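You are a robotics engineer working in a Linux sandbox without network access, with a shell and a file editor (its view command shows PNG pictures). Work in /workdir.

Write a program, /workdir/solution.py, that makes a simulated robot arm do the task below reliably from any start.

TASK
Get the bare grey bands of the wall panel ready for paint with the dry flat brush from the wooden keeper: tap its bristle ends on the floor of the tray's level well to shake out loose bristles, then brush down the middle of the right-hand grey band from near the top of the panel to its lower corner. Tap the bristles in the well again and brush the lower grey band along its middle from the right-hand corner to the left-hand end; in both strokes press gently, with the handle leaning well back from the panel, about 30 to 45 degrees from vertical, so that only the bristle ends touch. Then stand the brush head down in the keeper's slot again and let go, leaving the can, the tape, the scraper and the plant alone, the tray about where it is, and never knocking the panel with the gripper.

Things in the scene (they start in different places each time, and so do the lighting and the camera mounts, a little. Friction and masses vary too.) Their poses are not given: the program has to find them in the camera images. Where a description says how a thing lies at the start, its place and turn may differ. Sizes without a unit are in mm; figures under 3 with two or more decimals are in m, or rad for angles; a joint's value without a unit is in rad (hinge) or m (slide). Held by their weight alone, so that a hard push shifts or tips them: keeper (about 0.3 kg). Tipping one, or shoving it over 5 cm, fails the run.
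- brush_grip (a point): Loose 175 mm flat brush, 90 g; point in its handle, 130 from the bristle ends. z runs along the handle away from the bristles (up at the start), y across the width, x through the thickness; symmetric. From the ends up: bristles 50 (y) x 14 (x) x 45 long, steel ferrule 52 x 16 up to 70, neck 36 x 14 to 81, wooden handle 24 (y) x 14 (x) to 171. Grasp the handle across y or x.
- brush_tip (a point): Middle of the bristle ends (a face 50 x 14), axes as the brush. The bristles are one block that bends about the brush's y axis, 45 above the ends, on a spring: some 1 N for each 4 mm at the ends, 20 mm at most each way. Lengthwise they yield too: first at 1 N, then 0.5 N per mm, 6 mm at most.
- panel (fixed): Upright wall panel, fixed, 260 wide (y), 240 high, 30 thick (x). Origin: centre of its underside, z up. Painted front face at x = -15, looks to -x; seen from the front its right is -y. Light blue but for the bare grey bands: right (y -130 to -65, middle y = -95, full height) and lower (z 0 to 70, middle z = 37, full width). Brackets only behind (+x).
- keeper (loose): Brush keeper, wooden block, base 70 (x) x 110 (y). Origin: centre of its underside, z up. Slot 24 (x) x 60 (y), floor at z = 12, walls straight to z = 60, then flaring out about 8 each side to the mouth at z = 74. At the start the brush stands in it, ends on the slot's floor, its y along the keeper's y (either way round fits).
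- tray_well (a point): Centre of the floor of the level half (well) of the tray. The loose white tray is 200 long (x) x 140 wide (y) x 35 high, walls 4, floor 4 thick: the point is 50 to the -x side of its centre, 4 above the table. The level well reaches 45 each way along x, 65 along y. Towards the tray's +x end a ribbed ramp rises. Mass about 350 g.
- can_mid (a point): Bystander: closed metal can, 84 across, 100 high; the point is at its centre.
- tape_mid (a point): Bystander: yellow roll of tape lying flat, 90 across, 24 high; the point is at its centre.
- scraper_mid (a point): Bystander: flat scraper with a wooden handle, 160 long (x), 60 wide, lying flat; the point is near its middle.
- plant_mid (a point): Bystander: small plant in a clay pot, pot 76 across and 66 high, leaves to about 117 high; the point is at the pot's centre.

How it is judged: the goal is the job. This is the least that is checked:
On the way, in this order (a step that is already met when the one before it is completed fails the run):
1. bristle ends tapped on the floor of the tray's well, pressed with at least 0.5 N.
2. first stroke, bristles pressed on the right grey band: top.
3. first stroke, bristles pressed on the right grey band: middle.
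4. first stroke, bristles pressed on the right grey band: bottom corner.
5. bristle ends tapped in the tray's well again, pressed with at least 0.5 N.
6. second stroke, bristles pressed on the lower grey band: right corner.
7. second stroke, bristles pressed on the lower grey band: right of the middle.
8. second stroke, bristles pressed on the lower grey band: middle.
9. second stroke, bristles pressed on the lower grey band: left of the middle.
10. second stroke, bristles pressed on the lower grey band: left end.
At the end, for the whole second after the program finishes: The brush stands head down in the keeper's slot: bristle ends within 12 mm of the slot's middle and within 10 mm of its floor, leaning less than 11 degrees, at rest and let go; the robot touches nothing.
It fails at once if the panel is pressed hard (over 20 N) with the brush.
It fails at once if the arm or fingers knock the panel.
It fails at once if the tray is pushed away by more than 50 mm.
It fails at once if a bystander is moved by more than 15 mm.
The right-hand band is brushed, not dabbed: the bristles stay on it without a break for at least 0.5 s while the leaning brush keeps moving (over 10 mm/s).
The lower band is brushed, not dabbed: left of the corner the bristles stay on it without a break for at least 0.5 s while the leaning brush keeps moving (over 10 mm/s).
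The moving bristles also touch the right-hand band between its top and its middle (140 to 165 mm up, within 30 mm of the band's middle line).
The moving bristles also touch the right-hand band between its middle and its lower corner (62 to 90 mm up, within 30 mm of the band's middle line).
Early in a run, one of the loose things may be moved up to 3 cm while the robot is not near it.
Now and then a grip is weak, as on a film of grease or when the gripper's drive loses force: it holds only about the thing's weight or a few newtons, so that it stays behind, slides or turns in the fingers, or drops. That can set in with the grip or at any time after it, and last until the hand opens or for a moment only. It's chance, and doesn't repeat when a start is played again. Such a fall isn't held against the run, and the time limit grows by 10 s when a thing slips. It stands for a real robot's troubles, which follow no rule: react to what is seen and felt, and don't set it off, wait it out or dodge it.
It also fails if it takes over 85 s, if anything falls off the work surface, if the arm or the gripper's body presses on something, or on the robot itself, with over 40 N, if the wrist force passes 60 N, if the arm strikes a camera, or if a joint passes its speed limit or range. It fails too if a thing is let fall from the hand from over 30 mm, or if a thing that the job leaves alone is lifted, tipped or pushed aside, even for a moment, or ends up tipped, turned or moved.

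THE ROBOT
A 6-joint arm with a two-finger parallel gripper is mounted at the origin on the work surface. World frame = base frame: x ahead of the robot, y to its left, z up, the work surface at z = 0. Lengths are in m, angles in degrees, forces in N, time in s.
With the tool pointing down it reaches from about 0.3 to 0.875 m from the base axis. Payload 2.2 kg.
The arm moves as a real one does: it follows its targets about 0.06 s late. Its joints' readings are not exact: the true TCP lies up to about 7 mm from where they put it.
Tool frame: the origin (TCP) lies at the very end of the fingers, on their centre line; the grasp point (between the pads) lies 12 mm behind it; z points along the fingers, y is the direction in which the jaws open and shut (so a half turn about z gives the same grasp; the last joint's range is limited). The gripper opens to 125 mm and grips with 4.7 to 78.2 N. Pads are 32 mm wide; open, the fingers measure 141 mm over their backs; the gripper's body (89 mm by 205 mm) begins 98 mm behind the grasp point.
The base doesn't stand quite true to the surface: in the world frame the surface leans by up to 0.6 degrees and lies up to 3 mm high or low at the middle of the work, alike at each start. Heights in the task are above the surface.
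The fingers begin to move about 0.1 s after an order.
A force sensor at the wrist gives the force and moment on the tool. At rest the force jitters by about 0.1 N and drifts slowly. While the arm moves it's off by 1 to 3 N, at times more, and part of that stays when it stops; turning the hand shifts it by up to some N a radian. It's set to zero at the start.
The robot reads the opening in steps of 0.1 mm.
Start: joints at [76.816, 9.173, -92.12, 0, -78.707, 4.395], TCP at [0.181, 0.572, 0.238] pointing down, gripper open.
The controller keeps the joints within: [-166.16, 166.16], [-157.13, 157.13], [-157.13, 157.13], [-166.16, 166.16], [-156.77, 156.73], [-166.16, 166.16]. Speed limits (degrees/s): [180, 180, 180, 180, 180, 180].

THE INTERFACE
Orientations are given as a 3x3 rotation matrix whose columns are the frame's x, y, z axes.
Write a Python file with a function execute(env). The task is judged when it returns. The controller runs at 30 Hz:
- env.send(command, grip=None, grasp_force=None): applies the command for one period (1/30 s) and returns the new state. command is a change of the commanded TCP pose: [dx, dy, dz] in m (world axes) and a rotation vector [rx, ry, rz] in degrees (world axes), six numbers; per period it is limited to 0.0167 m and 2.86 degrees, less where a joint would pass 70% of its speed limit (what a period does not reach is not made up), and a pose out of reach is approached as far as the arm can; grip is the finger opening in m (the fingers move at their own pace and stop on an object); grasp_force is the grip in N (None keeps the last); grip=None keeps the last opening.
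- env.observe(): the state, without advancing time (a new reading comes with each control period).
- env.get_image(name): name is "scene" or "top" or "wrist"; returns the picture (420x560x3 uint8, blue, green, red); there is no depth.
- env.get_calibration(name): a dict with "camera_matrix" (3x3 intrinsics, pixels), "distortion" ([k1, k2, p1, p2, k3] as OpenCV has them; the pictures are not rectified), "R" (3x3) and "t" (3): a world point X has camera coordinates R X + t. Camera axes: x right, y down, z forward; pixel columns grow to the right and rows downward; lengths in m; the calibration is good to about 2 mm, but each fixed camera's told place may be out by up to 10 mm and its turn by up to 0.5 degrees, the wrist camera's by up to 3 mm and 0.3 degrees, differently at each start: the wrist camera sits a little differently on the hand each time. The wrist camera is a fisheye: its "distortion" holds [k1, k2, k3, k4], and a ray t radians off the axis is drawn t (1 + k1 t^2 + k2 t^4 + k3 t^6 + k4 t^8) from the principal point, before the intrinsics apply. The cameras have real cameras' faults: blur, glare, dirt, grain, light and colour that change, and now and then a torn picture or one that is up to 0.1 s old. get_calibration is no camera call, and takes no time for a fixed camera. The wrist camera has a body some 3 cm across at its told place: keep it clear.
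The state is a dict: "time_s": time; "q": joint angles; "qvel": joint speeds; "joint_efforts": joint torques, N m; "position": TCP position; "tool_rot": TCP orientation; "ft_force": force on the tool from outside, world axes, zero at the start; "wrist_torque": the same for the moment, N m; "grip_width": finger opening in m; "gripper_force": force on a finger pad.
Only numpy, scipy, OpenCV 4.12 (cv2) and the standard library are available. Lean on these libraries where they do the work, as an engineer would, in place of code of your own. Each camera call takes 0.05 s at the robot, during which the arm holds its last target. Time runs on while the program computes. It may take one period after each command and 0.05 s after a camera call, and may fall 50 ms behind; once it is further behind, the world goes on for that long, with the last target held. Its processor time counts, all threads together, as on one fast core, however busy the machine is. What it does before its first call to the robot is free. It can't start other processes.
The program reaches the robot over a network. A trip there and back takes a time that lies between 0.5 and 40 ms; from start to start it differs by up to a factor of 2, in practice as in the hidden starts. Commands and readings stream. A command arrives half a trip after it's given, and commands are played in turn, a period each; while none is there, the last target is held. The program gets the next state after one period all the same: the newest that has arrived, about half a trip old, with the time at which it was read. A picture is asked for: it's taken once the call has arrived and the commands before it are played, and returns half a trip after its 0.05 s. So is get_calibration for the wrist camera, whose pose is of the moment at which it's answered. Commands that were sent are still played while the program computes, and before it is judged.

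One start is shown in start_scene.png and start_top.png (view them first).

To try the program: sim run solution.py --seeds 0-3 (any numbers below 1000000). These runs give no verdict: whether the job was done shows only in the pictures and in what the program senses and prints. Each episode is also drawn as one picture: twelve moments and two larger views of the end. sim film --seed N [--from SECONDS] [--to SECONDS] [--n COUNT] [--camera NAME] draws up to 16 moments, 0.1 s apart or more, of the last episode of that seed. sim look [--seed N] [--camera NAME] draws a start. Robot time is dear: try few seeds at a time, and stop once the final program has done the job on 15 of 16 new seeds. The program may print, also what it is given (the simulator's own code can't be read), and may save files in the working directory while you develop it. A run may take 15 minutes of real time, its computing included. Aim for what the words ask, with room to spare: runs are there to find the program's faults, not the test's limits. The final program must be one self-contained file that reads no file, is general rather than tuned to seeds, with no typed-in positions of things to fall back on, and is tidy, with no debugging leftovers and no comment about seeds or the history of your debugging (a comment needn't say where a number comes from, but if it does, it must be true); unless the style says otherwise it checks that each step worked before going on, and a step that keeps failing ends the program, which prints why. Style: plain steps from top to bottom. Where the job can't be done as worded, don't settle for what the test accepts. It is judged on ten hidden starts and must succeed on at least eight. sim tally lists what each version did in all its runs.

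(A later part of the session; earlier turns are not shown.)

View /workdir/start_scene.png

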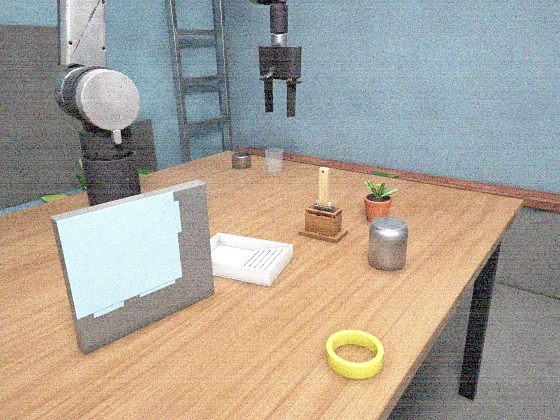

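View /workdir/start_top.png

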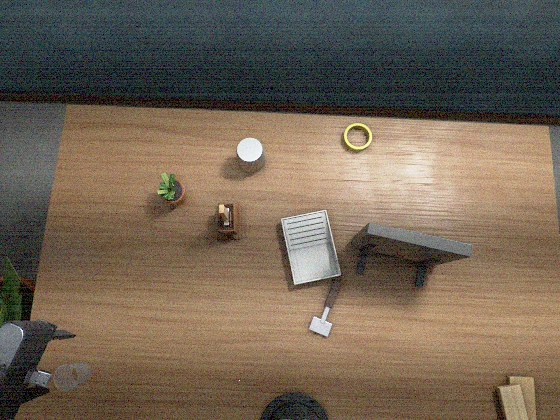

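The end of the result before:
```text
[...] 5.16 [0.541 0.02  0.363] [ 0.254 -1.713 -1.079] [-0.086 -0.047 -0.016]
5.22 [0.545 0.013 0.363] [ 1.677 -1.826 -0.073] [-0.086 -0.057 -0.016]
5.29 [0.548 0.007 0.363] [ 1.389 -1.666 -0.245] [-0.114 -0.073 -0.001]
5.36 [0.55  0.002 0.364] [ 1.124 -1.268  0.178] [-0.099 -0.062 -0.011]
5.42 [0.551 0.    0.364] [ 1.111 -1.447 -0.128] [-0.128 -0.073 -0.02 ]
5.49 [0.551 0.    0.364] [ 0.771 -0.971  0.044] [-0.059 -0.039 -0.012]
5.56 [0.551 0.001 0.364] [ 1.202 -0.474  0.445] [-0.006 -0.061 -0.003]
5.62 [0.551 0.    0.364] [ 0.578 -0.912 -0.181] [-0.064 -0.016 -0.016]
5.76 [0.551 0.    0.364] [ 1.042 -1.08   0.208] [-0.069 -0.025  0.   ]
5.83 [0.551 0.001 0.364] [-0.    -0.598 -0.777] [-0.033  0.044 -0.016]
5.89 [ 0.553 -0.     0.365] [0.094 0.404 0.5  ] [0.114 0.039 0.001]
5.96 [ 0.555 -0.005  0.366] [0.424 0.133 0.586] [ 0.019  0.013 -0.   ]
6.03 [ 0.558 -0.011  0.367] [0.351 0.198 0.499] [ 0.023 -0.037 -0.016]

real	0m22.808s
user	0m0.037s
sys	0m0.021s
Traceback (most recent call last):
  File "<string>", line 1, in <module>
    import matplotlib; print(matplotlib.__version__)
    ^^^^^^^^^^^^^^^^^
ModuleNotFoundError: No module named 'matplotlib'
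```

```bash
cd /workdir; i=0; for k in 0.0643 0.0915 0.1092 0.0593 0.0210 0.1119 0.0302 0.0104 0.0963 0.0854 0.0322 0.0374 0.1006 0.0717; do mv fix/$k.pkl fix/s$i.pkl; i=$((i+1)); done; python3 -c "
import cv2,numpy as np,pickle
D=pickle.load(open('data/p0.pkl','rb'))['shots']
z=lambda im,x,y,w=140,s=4:cv2.resize(im[y:y+w,x:x+w],None,fx=560/w,fy=560/w,interpolation=cv2.INTER_CUBIC)
S=lambda i:pickle.load(open(f'fix/s{i}.pkl','rb'))
a=[z(D[8][1],245,50),z(D[11][1],70,115),z(S(4)[0][1],230,160),z(S(2)[0][1],270,110),z(S(3)[0][1],200,120),z(S(6)[0][1],230,160)]
cv2.imwrite('m.png',np.vstack([np.hstack(a[:3]),np.hstack(a[3:])]))
im=[S(i)[k][1] for i in range(8,14) for k in (0,1)]
cv2.imwrite('m2.png',np.vstack([np.hstack(im[i:i+4]) for i in (0,4,8)]))
"
```

View /workdir/m.png

View /workdir/m2.png

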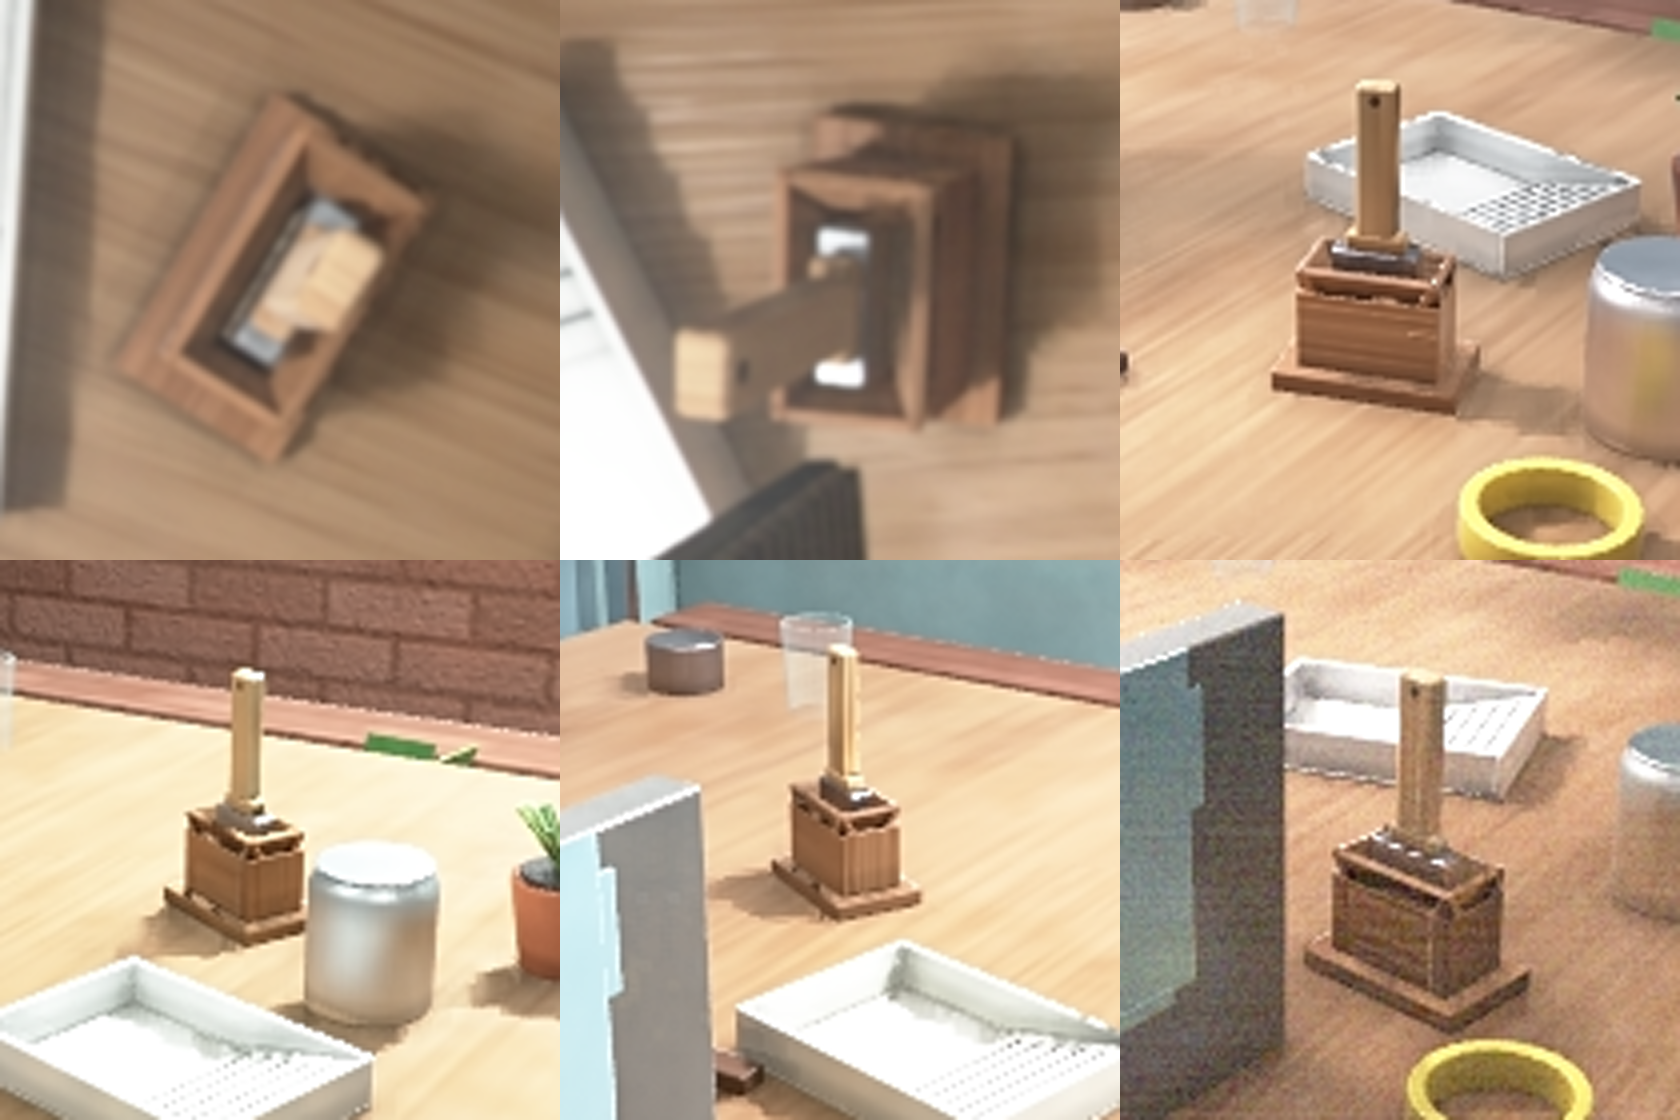

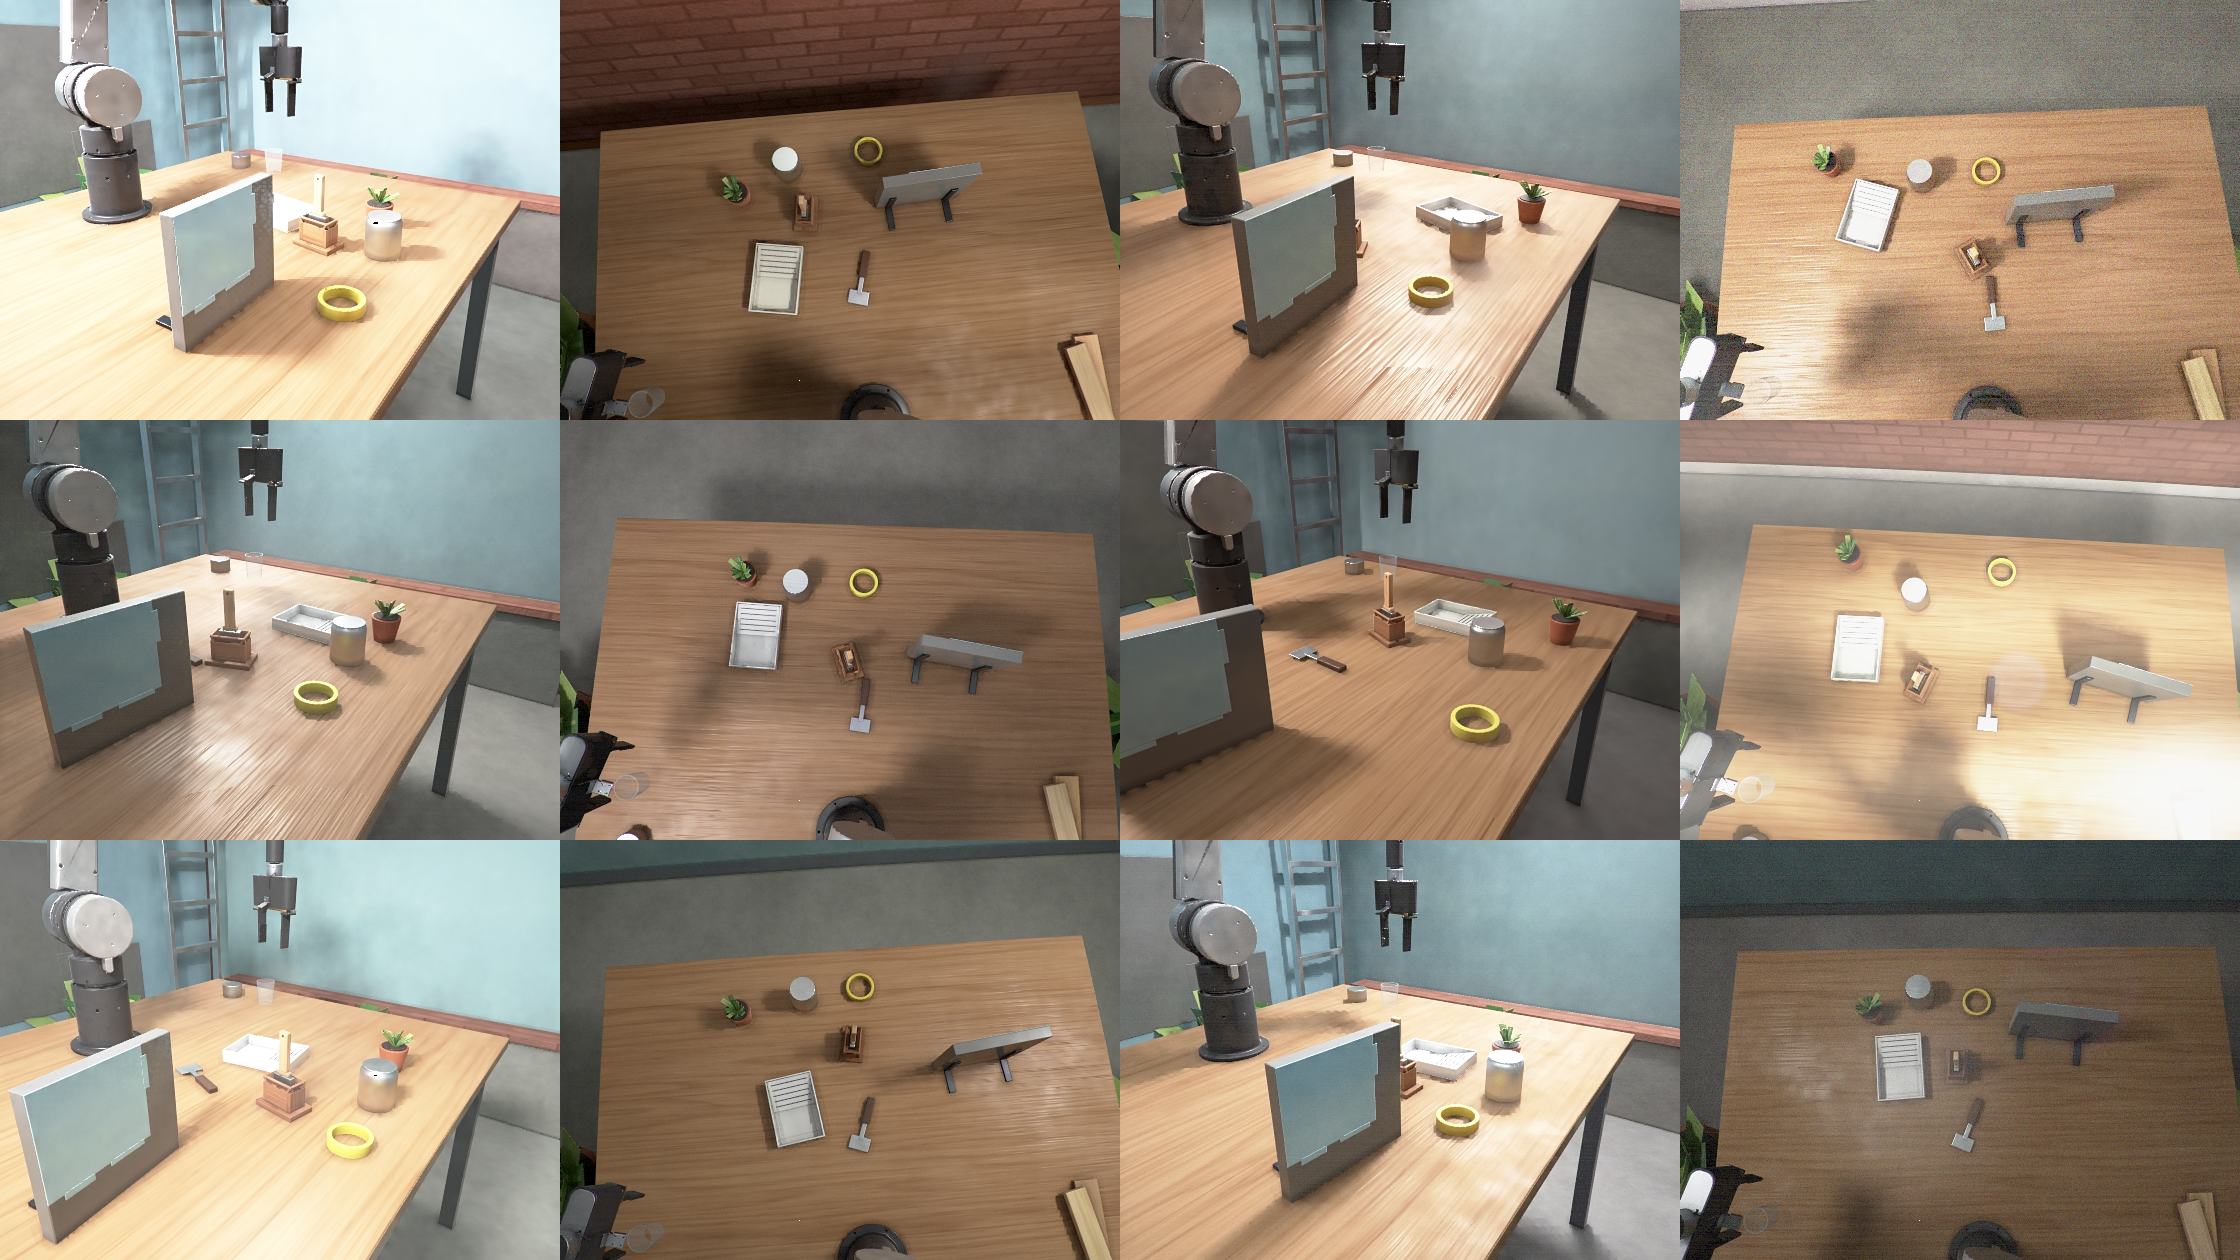

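```bash
cd /workdir; cat > vision.py <<'E'
import itertools

import cv2
import numpy as np
from scipy.spatial.transform import Rotation

cv2.setNumThreads(1)
MM = 1e-3


def frames(yaw, lean=0.0):
    """Rotation(s) that lean the z axis towards +x and then turn about the vertical."""
    yaw, lean = np.broadcast_arrays(yaw, lean)
    c, s, cl, sl = np.cos(yaw), np.sin(yaw), np.cos(lean), np.sin(lean)
    return np.stack([c * cl, -s, c * sl, s * cl, c, s * sl, -sl, 0 * c, cl], -1).reshape(yaw.shape + (3, 3))


def box(x, y, z):
    """Lower and upper corner in m, from sizes in mm: a (from, to) pair, or a width about zero."""
    return np.array([v if np.ndim(v) else (-v / 2, v / 2) for v in (x, y, z)], float).T * MM


def ring(x, y, z):
    """The four sides of a level rectangle."""
    (x0, y0, h), (x1, y1, _) = box(x, y, (z, z))
    c = [(x0, y0, h), (x1, y0, h), (x1, y1, h), (x0, y1, h)]
    return [(c[i], c[(i + 1) % 4]) for i in range(4)]


def posts(x, y, z):
    """The four upright edges of a box."""
    return [(a[0], b[0]) for a, b in zip(ring(x, y, z[0]), ring(x, y, z[1]))]


def cage(x, y, z):
    return ring(x, y, z[0]) + ring(x, y, z[1]) + posts(x, y, z)


class Model:
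    """A thing as the cameras see it: edges cut into short pieces, and boxes that hide them."""

    def __init__(self, edges, solids, piece):
        self.solids = solids
        pieces = []
        for a, b in np.array(edges):
            p = np.linspace(a, b, max(1, round(np.linalg.norm(b - a) / (piece * MM))) + 1)
            pieces += zip(p[:-1], p[1:])
        self.pieces = np.array(pieces, np.float32)


def hidden(points, eye, solids):
    """Which points lie behind one of the boxes, seen from the eye (all in the boxes' frame)."""
    out = np.zeros(points.shape[:-1], bool)
    ray = eye - points + 1e-9
    for lo, hi in solids:
        a, b = (lo + 0.3 * MM - points) / ray, (hi - 0.3 * MM - points) / ray
        out |= np.maximum(np.minimum(a, b).max(-1), 0) < np.minimum(np.maximum(a, b).min(-1), 1)
    return out


PANEL = Model(cage(30, 260, (0, 240)), [box(30, 260, (0, 240))], 45)
TRAY = Model(ring(200, 140, 35) + ring(192, 132, 35) + ring(200, 140, 0),
             [box(200, 140, (0, 34))], 45)
KEEPER = Model(cage(70, 110, (0, 12))[:8] + ring(46, 82, 74) + ring(40, 76, 74) + posts(44, 80, (12, 60)),
               [box(70, 110, (0, 12)), box(44, 80, (12, 73))], 25)
BRUSH = Model(ring(14, 24, 171) + posts(14, 24, (81, 171)) + ring(14, 36, 81) + cage(16, 52, (45, 70))
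              + ring(14, 50, 0) + posts(14, 50, (0, 45)),
              [box(14, 24, (81, 171)), box(14, 36, (70, 81)), box(16, 52, (45, 70)), box(14, 50, (0, 45))], 20)


def stocked_keeper():
    """The keeper with the brush standing in it."""
    up = np.array([0, 0, 12 * MM])
    return Model(np.concatenate([KEEPER.pieces, BRUSH.pieces + up]),
                 KEEPER.solids + [s + up for s in BRUSH.solids], 99)


STOCKED = stocked_keeper()


class View:
    """A picture with its calibration. `blocks` lists (rotation, origin, boxes) of what may be in the way."""

    def __init__(self, image, calib, fisheye, blocks=()):
        self.K, self.k = np.array(calib["camera_matrix"], np.float32), np.array(calib["distortion"], np.float32)
        self.R, self.t = np.array(calib["R"], np.float32), np.array(calib["t"], np.float32)
        self.eye = -self.R.T @ self.t
        self.fisheye, self.blocks = fisheye, list(blocks)
        image = image.astype(np.float32)
        self.log = np.log(cv2.GaussianBlur(image, (0, 0), 0.6) + 0.15 * image.mean())
        self.slopes = {}

    def project(self, points):
        p = (points.reshape(-1, 3).astype(np.float32) @ self.R.T + self.t).T
        x, y = p[:2] / np.maximum(p[2], 1e-3)
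        r2, k = x * x + y * y + 1e-12, self.k
        if self.fisheye:
            r = np.sqrt(r2)
            a = np.arctan(r)
            a2 = np.minimum(a * a, 0.64)
            gain = a / r * (1 + a2 * (k[0] + a2 * (k[1] + a2 * (k[2] + a2 * k[3]))))
            u, v = x * gain, y * gain
        else:
            gain = 1 + r2 * (k[0] + r2 * (k[1] + r2 * k[4]))
            u = x * gain + 2 * k[2] * x * y + k[3] * (r2 + 2 * x * x)
            v = y * gain + 2 * k[3] * x * y + k[2] * (r2 + 2 * y * y)
        shape = points.shape[:-1]
        return (u * self.K[0, 0] + self.K[0, 2]).reshape(shape), (v * self.K[1, 1] + self.K[1, 2]).reshape(shape)

    def colour(self, points):
        """Log colour at a 2-D array of world points."""
        return cv2.remap(self.log, *self.project(points), cv2.INTER_LINEAR, borderMode=cv2.BORDER_REPLICATE)

    def slope(self, blur):
        """Gradients of brightness and of two colour differences, which count more: shadows hardly change them."""
        if blur not in self.slopes:
            mix = np.array([[1 / 3, 1 / 3, 1 / 3], [1.5, 0, -1.5], [0, 3, -3]], np.float32)
            smooth = cv2.GaussianBlur(cv2.transform(self.log, mix), (0, 0), blur)
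            self.slopes[blur] = [cv2.Sobel(smooth, -1, d, 1 - d, scale=(blur + 1) / 8) for d in (1, 0)]
        return self.slopes[blur]

    def sees(self, model, rot, pos):
        """Which of the model's pieces are in plain view at this pose."""
        mid = model.pieces.mean(1)
        seen = ~hidden(mid, (self.eye - pos) @ rot, model.solids)
        for r, p, solids in self.blocks:
            seen &= ~hidden((mid @ rot.T + pos - p) @ r, (self.eye - p) @ r, solids)
        u, v = self.project(mid @ rot.T + pos)
        return seen & (u > 2) & (u < self.log.shape[1] - 3) & (v > 2) & (v < self.log.shape[0] - 3)

    def edge_support(self, pieces, rots, places, blur):
        """For each pose: summed contrast (0 to 1 a piece) across the pieces, and their summed weight."""
        ends = pieces.reshape(-1, 3) @ rots.astype(np.float32).transpose(0, 2, 1) + places[:, None].astype(np.float32)
        u, v = self.project(ends)
        u0, v0, du, dv = u[:, ::2], v[:, ::2], u[:, 1::2] - u[:, ::2], v[:, 1::2] - v[:, ::2]
        length = np.hypot(du, dv) + 1e-6
        stops = (0.15, 0.38, 0.62, 0.85)
        gx, gy = (sum(cv2.remap(g, u0 + f * du, v0 + f * dv, cv2.INTER_LINEAR) for f in stops) for g in self.slope(blur))
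        across = gx * dv[..., None] - gy * du[..., None]
        contrast = np.sqrt(np.einsum("ijk,ijk->ij", across, across)) / (length * len(stops))
        weight = np.minimum(length, 12)
        return (weight * contrast / (contrast + 0.12)).sum(1), weight.sum(1)


def on_table(poses):
    """Rotations and places for rows of (x, y, z, yaw) or (x, y, z, yaw, lean)."""
    return frames(*poses.T[3:]), poses[:, :3]


def support(model, views, poses, blur, place=on_table):
    """Mean edge contrast of each pose; what is in view is judged at the middle one."""
    rots, places = place(poses)
    total, weight = np.zeros(len(poses)), 30.0
    for view in views:
        seen = view.sees(model, rots[len(poses) // 2], places[len(poses) // 2])
        if seen.any():
            t, w = view.edge_support(model.pieces[seen], rots, places, blur)
            total, weight = total + t, weight + w
    return total / weight


def grid(centre, steps, counts):
    """All poses up to `counts` steps to either side of the centre."""
    axes = [c + s * np.arange(-n, n + 1) if s else [c] for c, s, n in zip(centre, steps, np.broadcast_to(counts, len(steps)))]
    return np.stack(np.meshgrid(*axes, indexing="ij"), -1).reshape(-1, len(axes))


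def polish(model, views, pose, steps, blurs=(1.5, 0.7, 0.7, 0.7), place=on_table):
    """Climb to the nearest best fit with ever finer steps. Returns (support, pose)."""
    for level, blur in enumerate(blurs):
        for _ in range(4):
            poses = grid(pose, np.array(steps) / 2 ** level, 1)
            score = support(model, views, poses, blur, place)
            pose = poses[score.argmax()]
            if score.argmax() == len(poses) // 2:
                break
    return score.max(), pose


def search(model, views, guess, reach, step, yaws, blur=2.0):
    """Best fit within `reach` of the guess, starting from each of the given turns."""
    starts = []
    for yaw in yaws:
        poses = grid([*guess[:3], yaw], [step, step, 0, 0], round(reach / step))
        score = support(model, views, poses, blur)
        starts.append((score.max(), poses[score.argmax()]))
    starts.sort(key=lambda s: -s[0])
    return max((polish(model, views, p, [step / 2, step / 2, 0, 0.04]) for _, p in starts[:2]), key=lambda s: s[0])


def blobs(view, height, mix, size, count):
    """Places and turns where a rectangle at this height stands out most from its surroundings in a colour mix."""
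    cell = 6 * MM
    x, y = np.meshgrid(np.arange(0.1, 1.0, cell), np.arange(-0.75, 0.75, cell), indexing="ij")
    plan = view.colour(np.dstack([x, y, np.full_like(x, height)])) @ np.array(mix, np.float32)
    half = int(max(size) * MM / 2 / cell) + 10
    offsets = np.mgrid[-half:half + 1, -half:half + 1].T.swapaxes(0, 1) * cell
    yaws, maps = np.radians(np.arange(0, 180, 10)), []
    for yaw in yaws:
        beyond = (np.abs(offsets @ frames(yaw)[:2, :2]) - np.array(size) * MM / 2).max(-1)
        inner, outer = beyond < 0, (beyond > 0) & (beyond < 0.03)
        maps.append(cv2.filter2D(plan, -1, (inner / inner.sum() - outer / outer.sum()).astype(np.float32)))
    best, turn = np.max(maps, 0), np.argmax(maps, 0)
    best[(np.hypot(x, y) > 0.85) | (x < 0.22) | (x > 0.8)] = -np.inf
    found = []
    for _ in range(count):
        i = np.unravel_index(best.argmax(), best.shape)
        found.append((best[i], np.array([x[i], y[i], 0, yaws[turn[i]]])))
        best[np.hypot(x - x[i], y - y[i]) < 0.07] = -np.inf
    return found
E
cat > dbg.py <<'E'
import numpy as np,cv2,pickle
from vision import *
np.set_printoptions(precision=3,suppress=True,linewidth=170)
def draw(im,v,m,pose,col,s=1,place=on_table,off=(0,0)):
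    r,p=place(np.array([pose])); r,p=r[0],p[0]
    P=m.pieces[v.sees(m,r,p)]@r.T+p
    u,w=v.project(P)
    for a,b in zip(u,w): cv2.line(im,*[(int(((a[k]-off[0]+.5)*s-.5)*16),int(((b[k]-off[1]+.5)*s-.5)*16)) for k in (0,1)],col,1,cv2.LINE_AA,4)
def fixed(i):
    S=pickle.load(open(f'fix/s{i}.pkl','rb'))
    ims=[np.median([s[1] for s in S if s[0]==n],0).astype(np.uint8) for n in ('scene','top')]
    return ims,[View(im,S[k][2],False) for k,im in enumerate(ims)]
def sheet(ims,n,f='m.png'):
    ims=ims+[ims[0]*0]*(-len(ims)%n)
    cv2.imwrite(f,np.vstack([np.hstack(ims[i:i+n]) for i in range(0,len(ims),n)]))
E
cat > t1.py <<'E'
from dbg import *
import time
out=[]
for i in range(14):
    ims,(sc,top)=fixed(i); t=time.time(); print('seed',i)
    res={}
    for name,m,h,mix,size,n,reach,step,dy,vs in [('panel',PANEL,.24,(1,0,-1),(30,260),3,.048,.008,np.radians([-8,0,8]),[sc,top]),('tray',TRAY,.03,(1,0,0),(200,140),2,.018,.006,np.radians([-8,0,8]),[top]),('keeper',STOCKED,.04,(0,-3,2),(70,110),4,.02,.005,np.radians(np.arange(0,180,15)),[top])]:
        c=[]
        for b,g in blobs(top,h,mix,size,n):
            s,p=search(m,vs,g,reach,step,g[3]+dy,1.5); c.append((s,b,p))
        print('  ',name,' | '.join('%.2f %.2f %s'%x for x in c))
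        s,b,p=max(c,key=lambda c:c[0]*c[1])
        for im,v in zip(ims,(sc,top)): draw(im,v,m,p,(0,255,0))
    print(time.time()-t); out+=[ims[0][90:410,:420],ims[1][80:400,100:520]]
sheet(out,6)
E
python3 t1.py
```

View /workdir/m.png

```text
seed 0
   panel 0.46 0.29 [ 0.645 -0.176  0.     0.07 ] | 0.24 0.21 [ 0.572 -0.645  0.     1.556] | 0.46 0.20 [ 0.645 -0.176  0.     0.07 ]
   tray 0.66 0.70 [0.522 0.327 0.    0.279] | 0.39 0.41 [0.568 0.34  0.    0.334]
   keeper 0.40 0.61 [0.702 0.34  0.    1.271] | 0.41 0.38 [0.537 0.205 0.    3.411] | 0.47 0.38 [0.695 0.368 0.    2.242] | 0.29 0.36 [0.805 0.217 0.    1.64 ]
1.0212185382843018
seed 1
   panel 0.51 0.30 [ 0.463 -0.134  0.     2.942] | 0.24 0.20 [ 0.583 -0.628  0.     1.556] | 0.28 0.20 [0.624 0.215 0.    1.74 ]
   tray 0.68 0.71 [0.645 0.129 0.    0.224] | 0.44 0.31 [0.61  0.12  0.    0.234]
   keeper 0.40 0.53 [0.583 0.246 0.    4.426] | 0.34 0.38 [0.79  0.147 0.    3.485] | 0.48 0.38 [0.694 0.336 0.    2.429] | 0.30 0.36 [0.686 0.063 0.    4.36 ]
0.6783533096313477
seed 2
   panel 0.61 0.35 [ 0.524 -0.241  0.     2.942] | 0.33 0.24 [ 0.524 -0.645  0.     1.596] | 0.61 0.23 [ 0.524 -0.241  0.     2.942]
   tray 0.71 0.85 [0.65  0.104 0.    2.902] | 0.43 0.49 [0.689 0.095 0.    2.917]
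   keeper 0.54 0.86 [0.78  0.378 0.    2.763] | 0.51 0.86 [0.232 0.721 0.    2.708] | 0.44 0.66 [0.672 0.216 0.    1.287] | 0.60 0.65 [0.553 0.378 0.    1.1  ]
0.9218697547912598
seed 3
   panel 0.60 0.38 [ 0.614 -0.282  0.     0.01 ] | 0.60 0.28 [ 0.614 -0.282  0.     0.01 ] | 0.61 0.25 [ 0.614 -0.282  0.     0.01 ]
   tray 0.69 0.82 [0.627 0.045 0.    2.947] | 0.37 0.39 [0.66  0.039 0.    2.967]
   keeper 0.51 0.74 [0.703 0.361 0.    5.298] | 0.47 0.62 [0.258 0.759 0.    2.401] | 0.57 0.53 [0.41  0.253 0.    4.219] | 0.39 0.49 [0.719 0.135 0.    5.782]
0.7615418434143066
seed 4
   panel 0.64 0.30 [ 0.509 -0.354  0.     0.01 ] | 0.20 0.21 [ 0.373 -0.784  0.     0.005] | 0.64 0.21 [ 0.509 -0.354  0.     0.01 ]
   tray 0.68 0.67 [0.519 0.326 0.    2.892] | 0.42 0.31 [0.483 0.333 0.    2.958]
   keeper 0.51 0.57 [0.694 0.354 0.    2.004] | 0.26 0.36 [ 0.571 -0.447  0.     0.307] | 0.44 0.34 [0.257 0.76  0.    2.396] | 0.28 0.31 [ 0.578 -0.339  0.     0.117]
0.7602405548095703
seed 5
   panel 0.62 0.27 [ 0.555 -0.325  0.     3.002] | 0.62 0.19 [ 0.555 -0.325  0.     3.002] | 0.22 0.19 [ 0.558 -0.64   0.     1.551]
   tray 0.65 0.51 [0.501 0.38  0.    2.952] | 0.32 0.29 [0.589 0.366 0.    3.017]
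   keeper 0.31 0.43 [0.733 0.274 0.    0.16 ] | 0.27 0.33 [0.722 0.123 0.    4.127] | 0.31 0.33 [0.253 0.757 0.    2.496] | 0.29 0.32 [0.462 0.307 0.    1.888]
0.8327779769897461
seed 6
   panel 0.63 0.29 [ 0.615 -0.188  0.     3.052] | 0.23 0.20 [0.461 0.665 0.    1.516] | 0.29 0.20 [0.208 0.723 0.    0.01 ]
   tray 0.71 0.73 [0.471 0.32  0.    0.259] | 0.43 0.34 [0.504 0.328 0.    0.24 ]
   keeper 0.49 0.47 [0.23  0.724 0.    0.332] | 0.32 0.37 [0.505 0.228 0.    1.892] | 0.37 0.35 [ 0.743 -0.158  0.    -0.12 ] | 0.34 0.34 [ 0.731 -0.282  0.    -0.045]
0.7816340923309326
seed 7
   panel 0.61 0.38 [ 0.543 -0.169  0.     2.982] | 0.61 0.26 [ 0.543 -0.169  0.     2.982] | 0.20 0.24 [0.454 0.665 0.    1.556]
   tray 0.71 0.73 [0.629 0.094 0.    2.997] | 0.43 0.36 [0.715 0.081 0.    2.977]
   keeper 0.47 0.61 [0.207 0.753 0.    0.76 ] | 0.48 0.57 [0.676 0.341 0.    1.914] | 0.44 0.46 [ 0.551 -0.083  0.     5.136] | 0.45 0.44 [ 0.522 -0.27   0.     3.812]
0.7861416339874268
seed 8
   panel 0.47 0.32 [ 0.631 -0.191  0.     0.05 ] | 0.19 0.25 [0.455 0.67  0.    1.571] | 0.45 0.22 [ 0.656 -0.215  0.     0.095]
   tray 0.70 0.85 [0.426 0.245 0.    2.962] | 0.49 0.44 [0.385 0.252 0.    2.962]
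   keeper 0.35 0.47 [ 0.752 -0.149  0.     3.189] | 0.31 0.45 [0.432 0.332 0.    4.094] | 0.34 0.37 [0.505 0.305 0.    4.119] | 0.32 0.36 [ 0.755 -0.21   0.     0.082]
0.8804271221160889
seed 9
   panel 0.44 0.27 [ 0.6   -0.223  0.     0.02 ] | 0.44 0.19 [ 0.6   -0.223  0.     0.02 ] | 0.23 0.17 [ 0.487 -0.759  0.     0.09 ]
   tray 0.65 0.53 [0.628 0.343 0.    2.838] | 0.35 0.27 [0.691 0.321 0.    2.787]
   keeper 0.40 0.58 [0.237 0.726 0.    2.663] | 0.34 0.36 [0.593 0.256 0.    1.74 ] | 0.32 0.34 [0.744 0.118 0.    1.217] | 0.34 0.31 [0.716 0.253 0.    3.638]
0.8347928524017334
seed 10
   panel 0.61 0.30 [ 0.51  -0.284  0.     2.992] | 0.61 0.21 [ 0.51  -0.284  0.     2.992] | 0.18 0.19 [0.439 0.673 0.    1.571]
   tray 0.69 0.78 [ 0.566  0.303  0.    -0.05 ] | 0.44 0.37 [ 0.649  0.3    0.    -0.015]
   keeper 0.49 0.65 [0.207 0.76  0.    1.304] | 0.52 0.53 [0.749 0.331 0.    2.179] | 0.31 0.43 [0.548 0.227 0.    1.998] | 0.37 0.40 [0.658 0.22  0.    4.184]
0.9097716808319092
seed 11
   panel 0.47 0.18 [ 0.461 -0.395  0.     2.897] | 0.23 0.14 [0.557 0.33  0.    1.58 ] | 0.23 0.14 [0.557 0.33  0.    1.581]
   tray 0.57 0.40 [0.53  0.385 0.    0.005] | 0.36 0.17 [0.558 0.386 0.    0.02 ]
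   keeper 0.24 0.27 [ 0.517 -0.429  0.     3.531] | 0.32 0.21 [0.475 0.2   0.    1.257] | 0.26 0.21 [ 0.531 -0.288  0.     1.805] | 0.27 0.20 [0.751 0.241 0.    2.082]
0.8747670650482178
seed 12
   panel 0.52 0.30 [ 0.552 -0.361  0.     0.12 ] | 0.52 0.24 [ 0.552 -0.361  0.     0.12 ] | 0.16 0.23 [0.459 0.68  0.    1.511]
   tray 0.72 0.70 [0.443 0.202 0.    0.15 ] | 0.48 0.35 [0.41  0.197 0.    0.155]
   keeper 0.59 0.57 [0.629 0.025 0.    1.461] | 0.47 0.53 [ 0.543 -0.438  0.     0.695] | 0.31 0.43 [0.441 0.277 0.    2.279] | 0.43 0.42 [ 0.548 -0.276  0.     0.94 ]
0.8825242519378662
seed 13
   panel 0.54 0.23 [ 0.659 -0.229  0.     3.027] | 0.34 0.19 [ 0.513 -0.645  0.     1.546] | 0.20 0.17 [0.461 0.682 0.    1.586]
   tray 0.61 0.49 [0.561 0.249 0.    0.08 ] | 0.34 0.29 [0.645 0.256 0.    0.08 ]
   keeper 0.45 0.42 [0.249 0.728 0.    3.328] | 0.41 0.31 [0.726 0.314 0.    4.114] | 0.37 0.24 [ 0.688 -0.358  0.     3.707] | 0.32 0.24 [ 0.752 -0.302  0.     3.027]
0.8517341613769531
```

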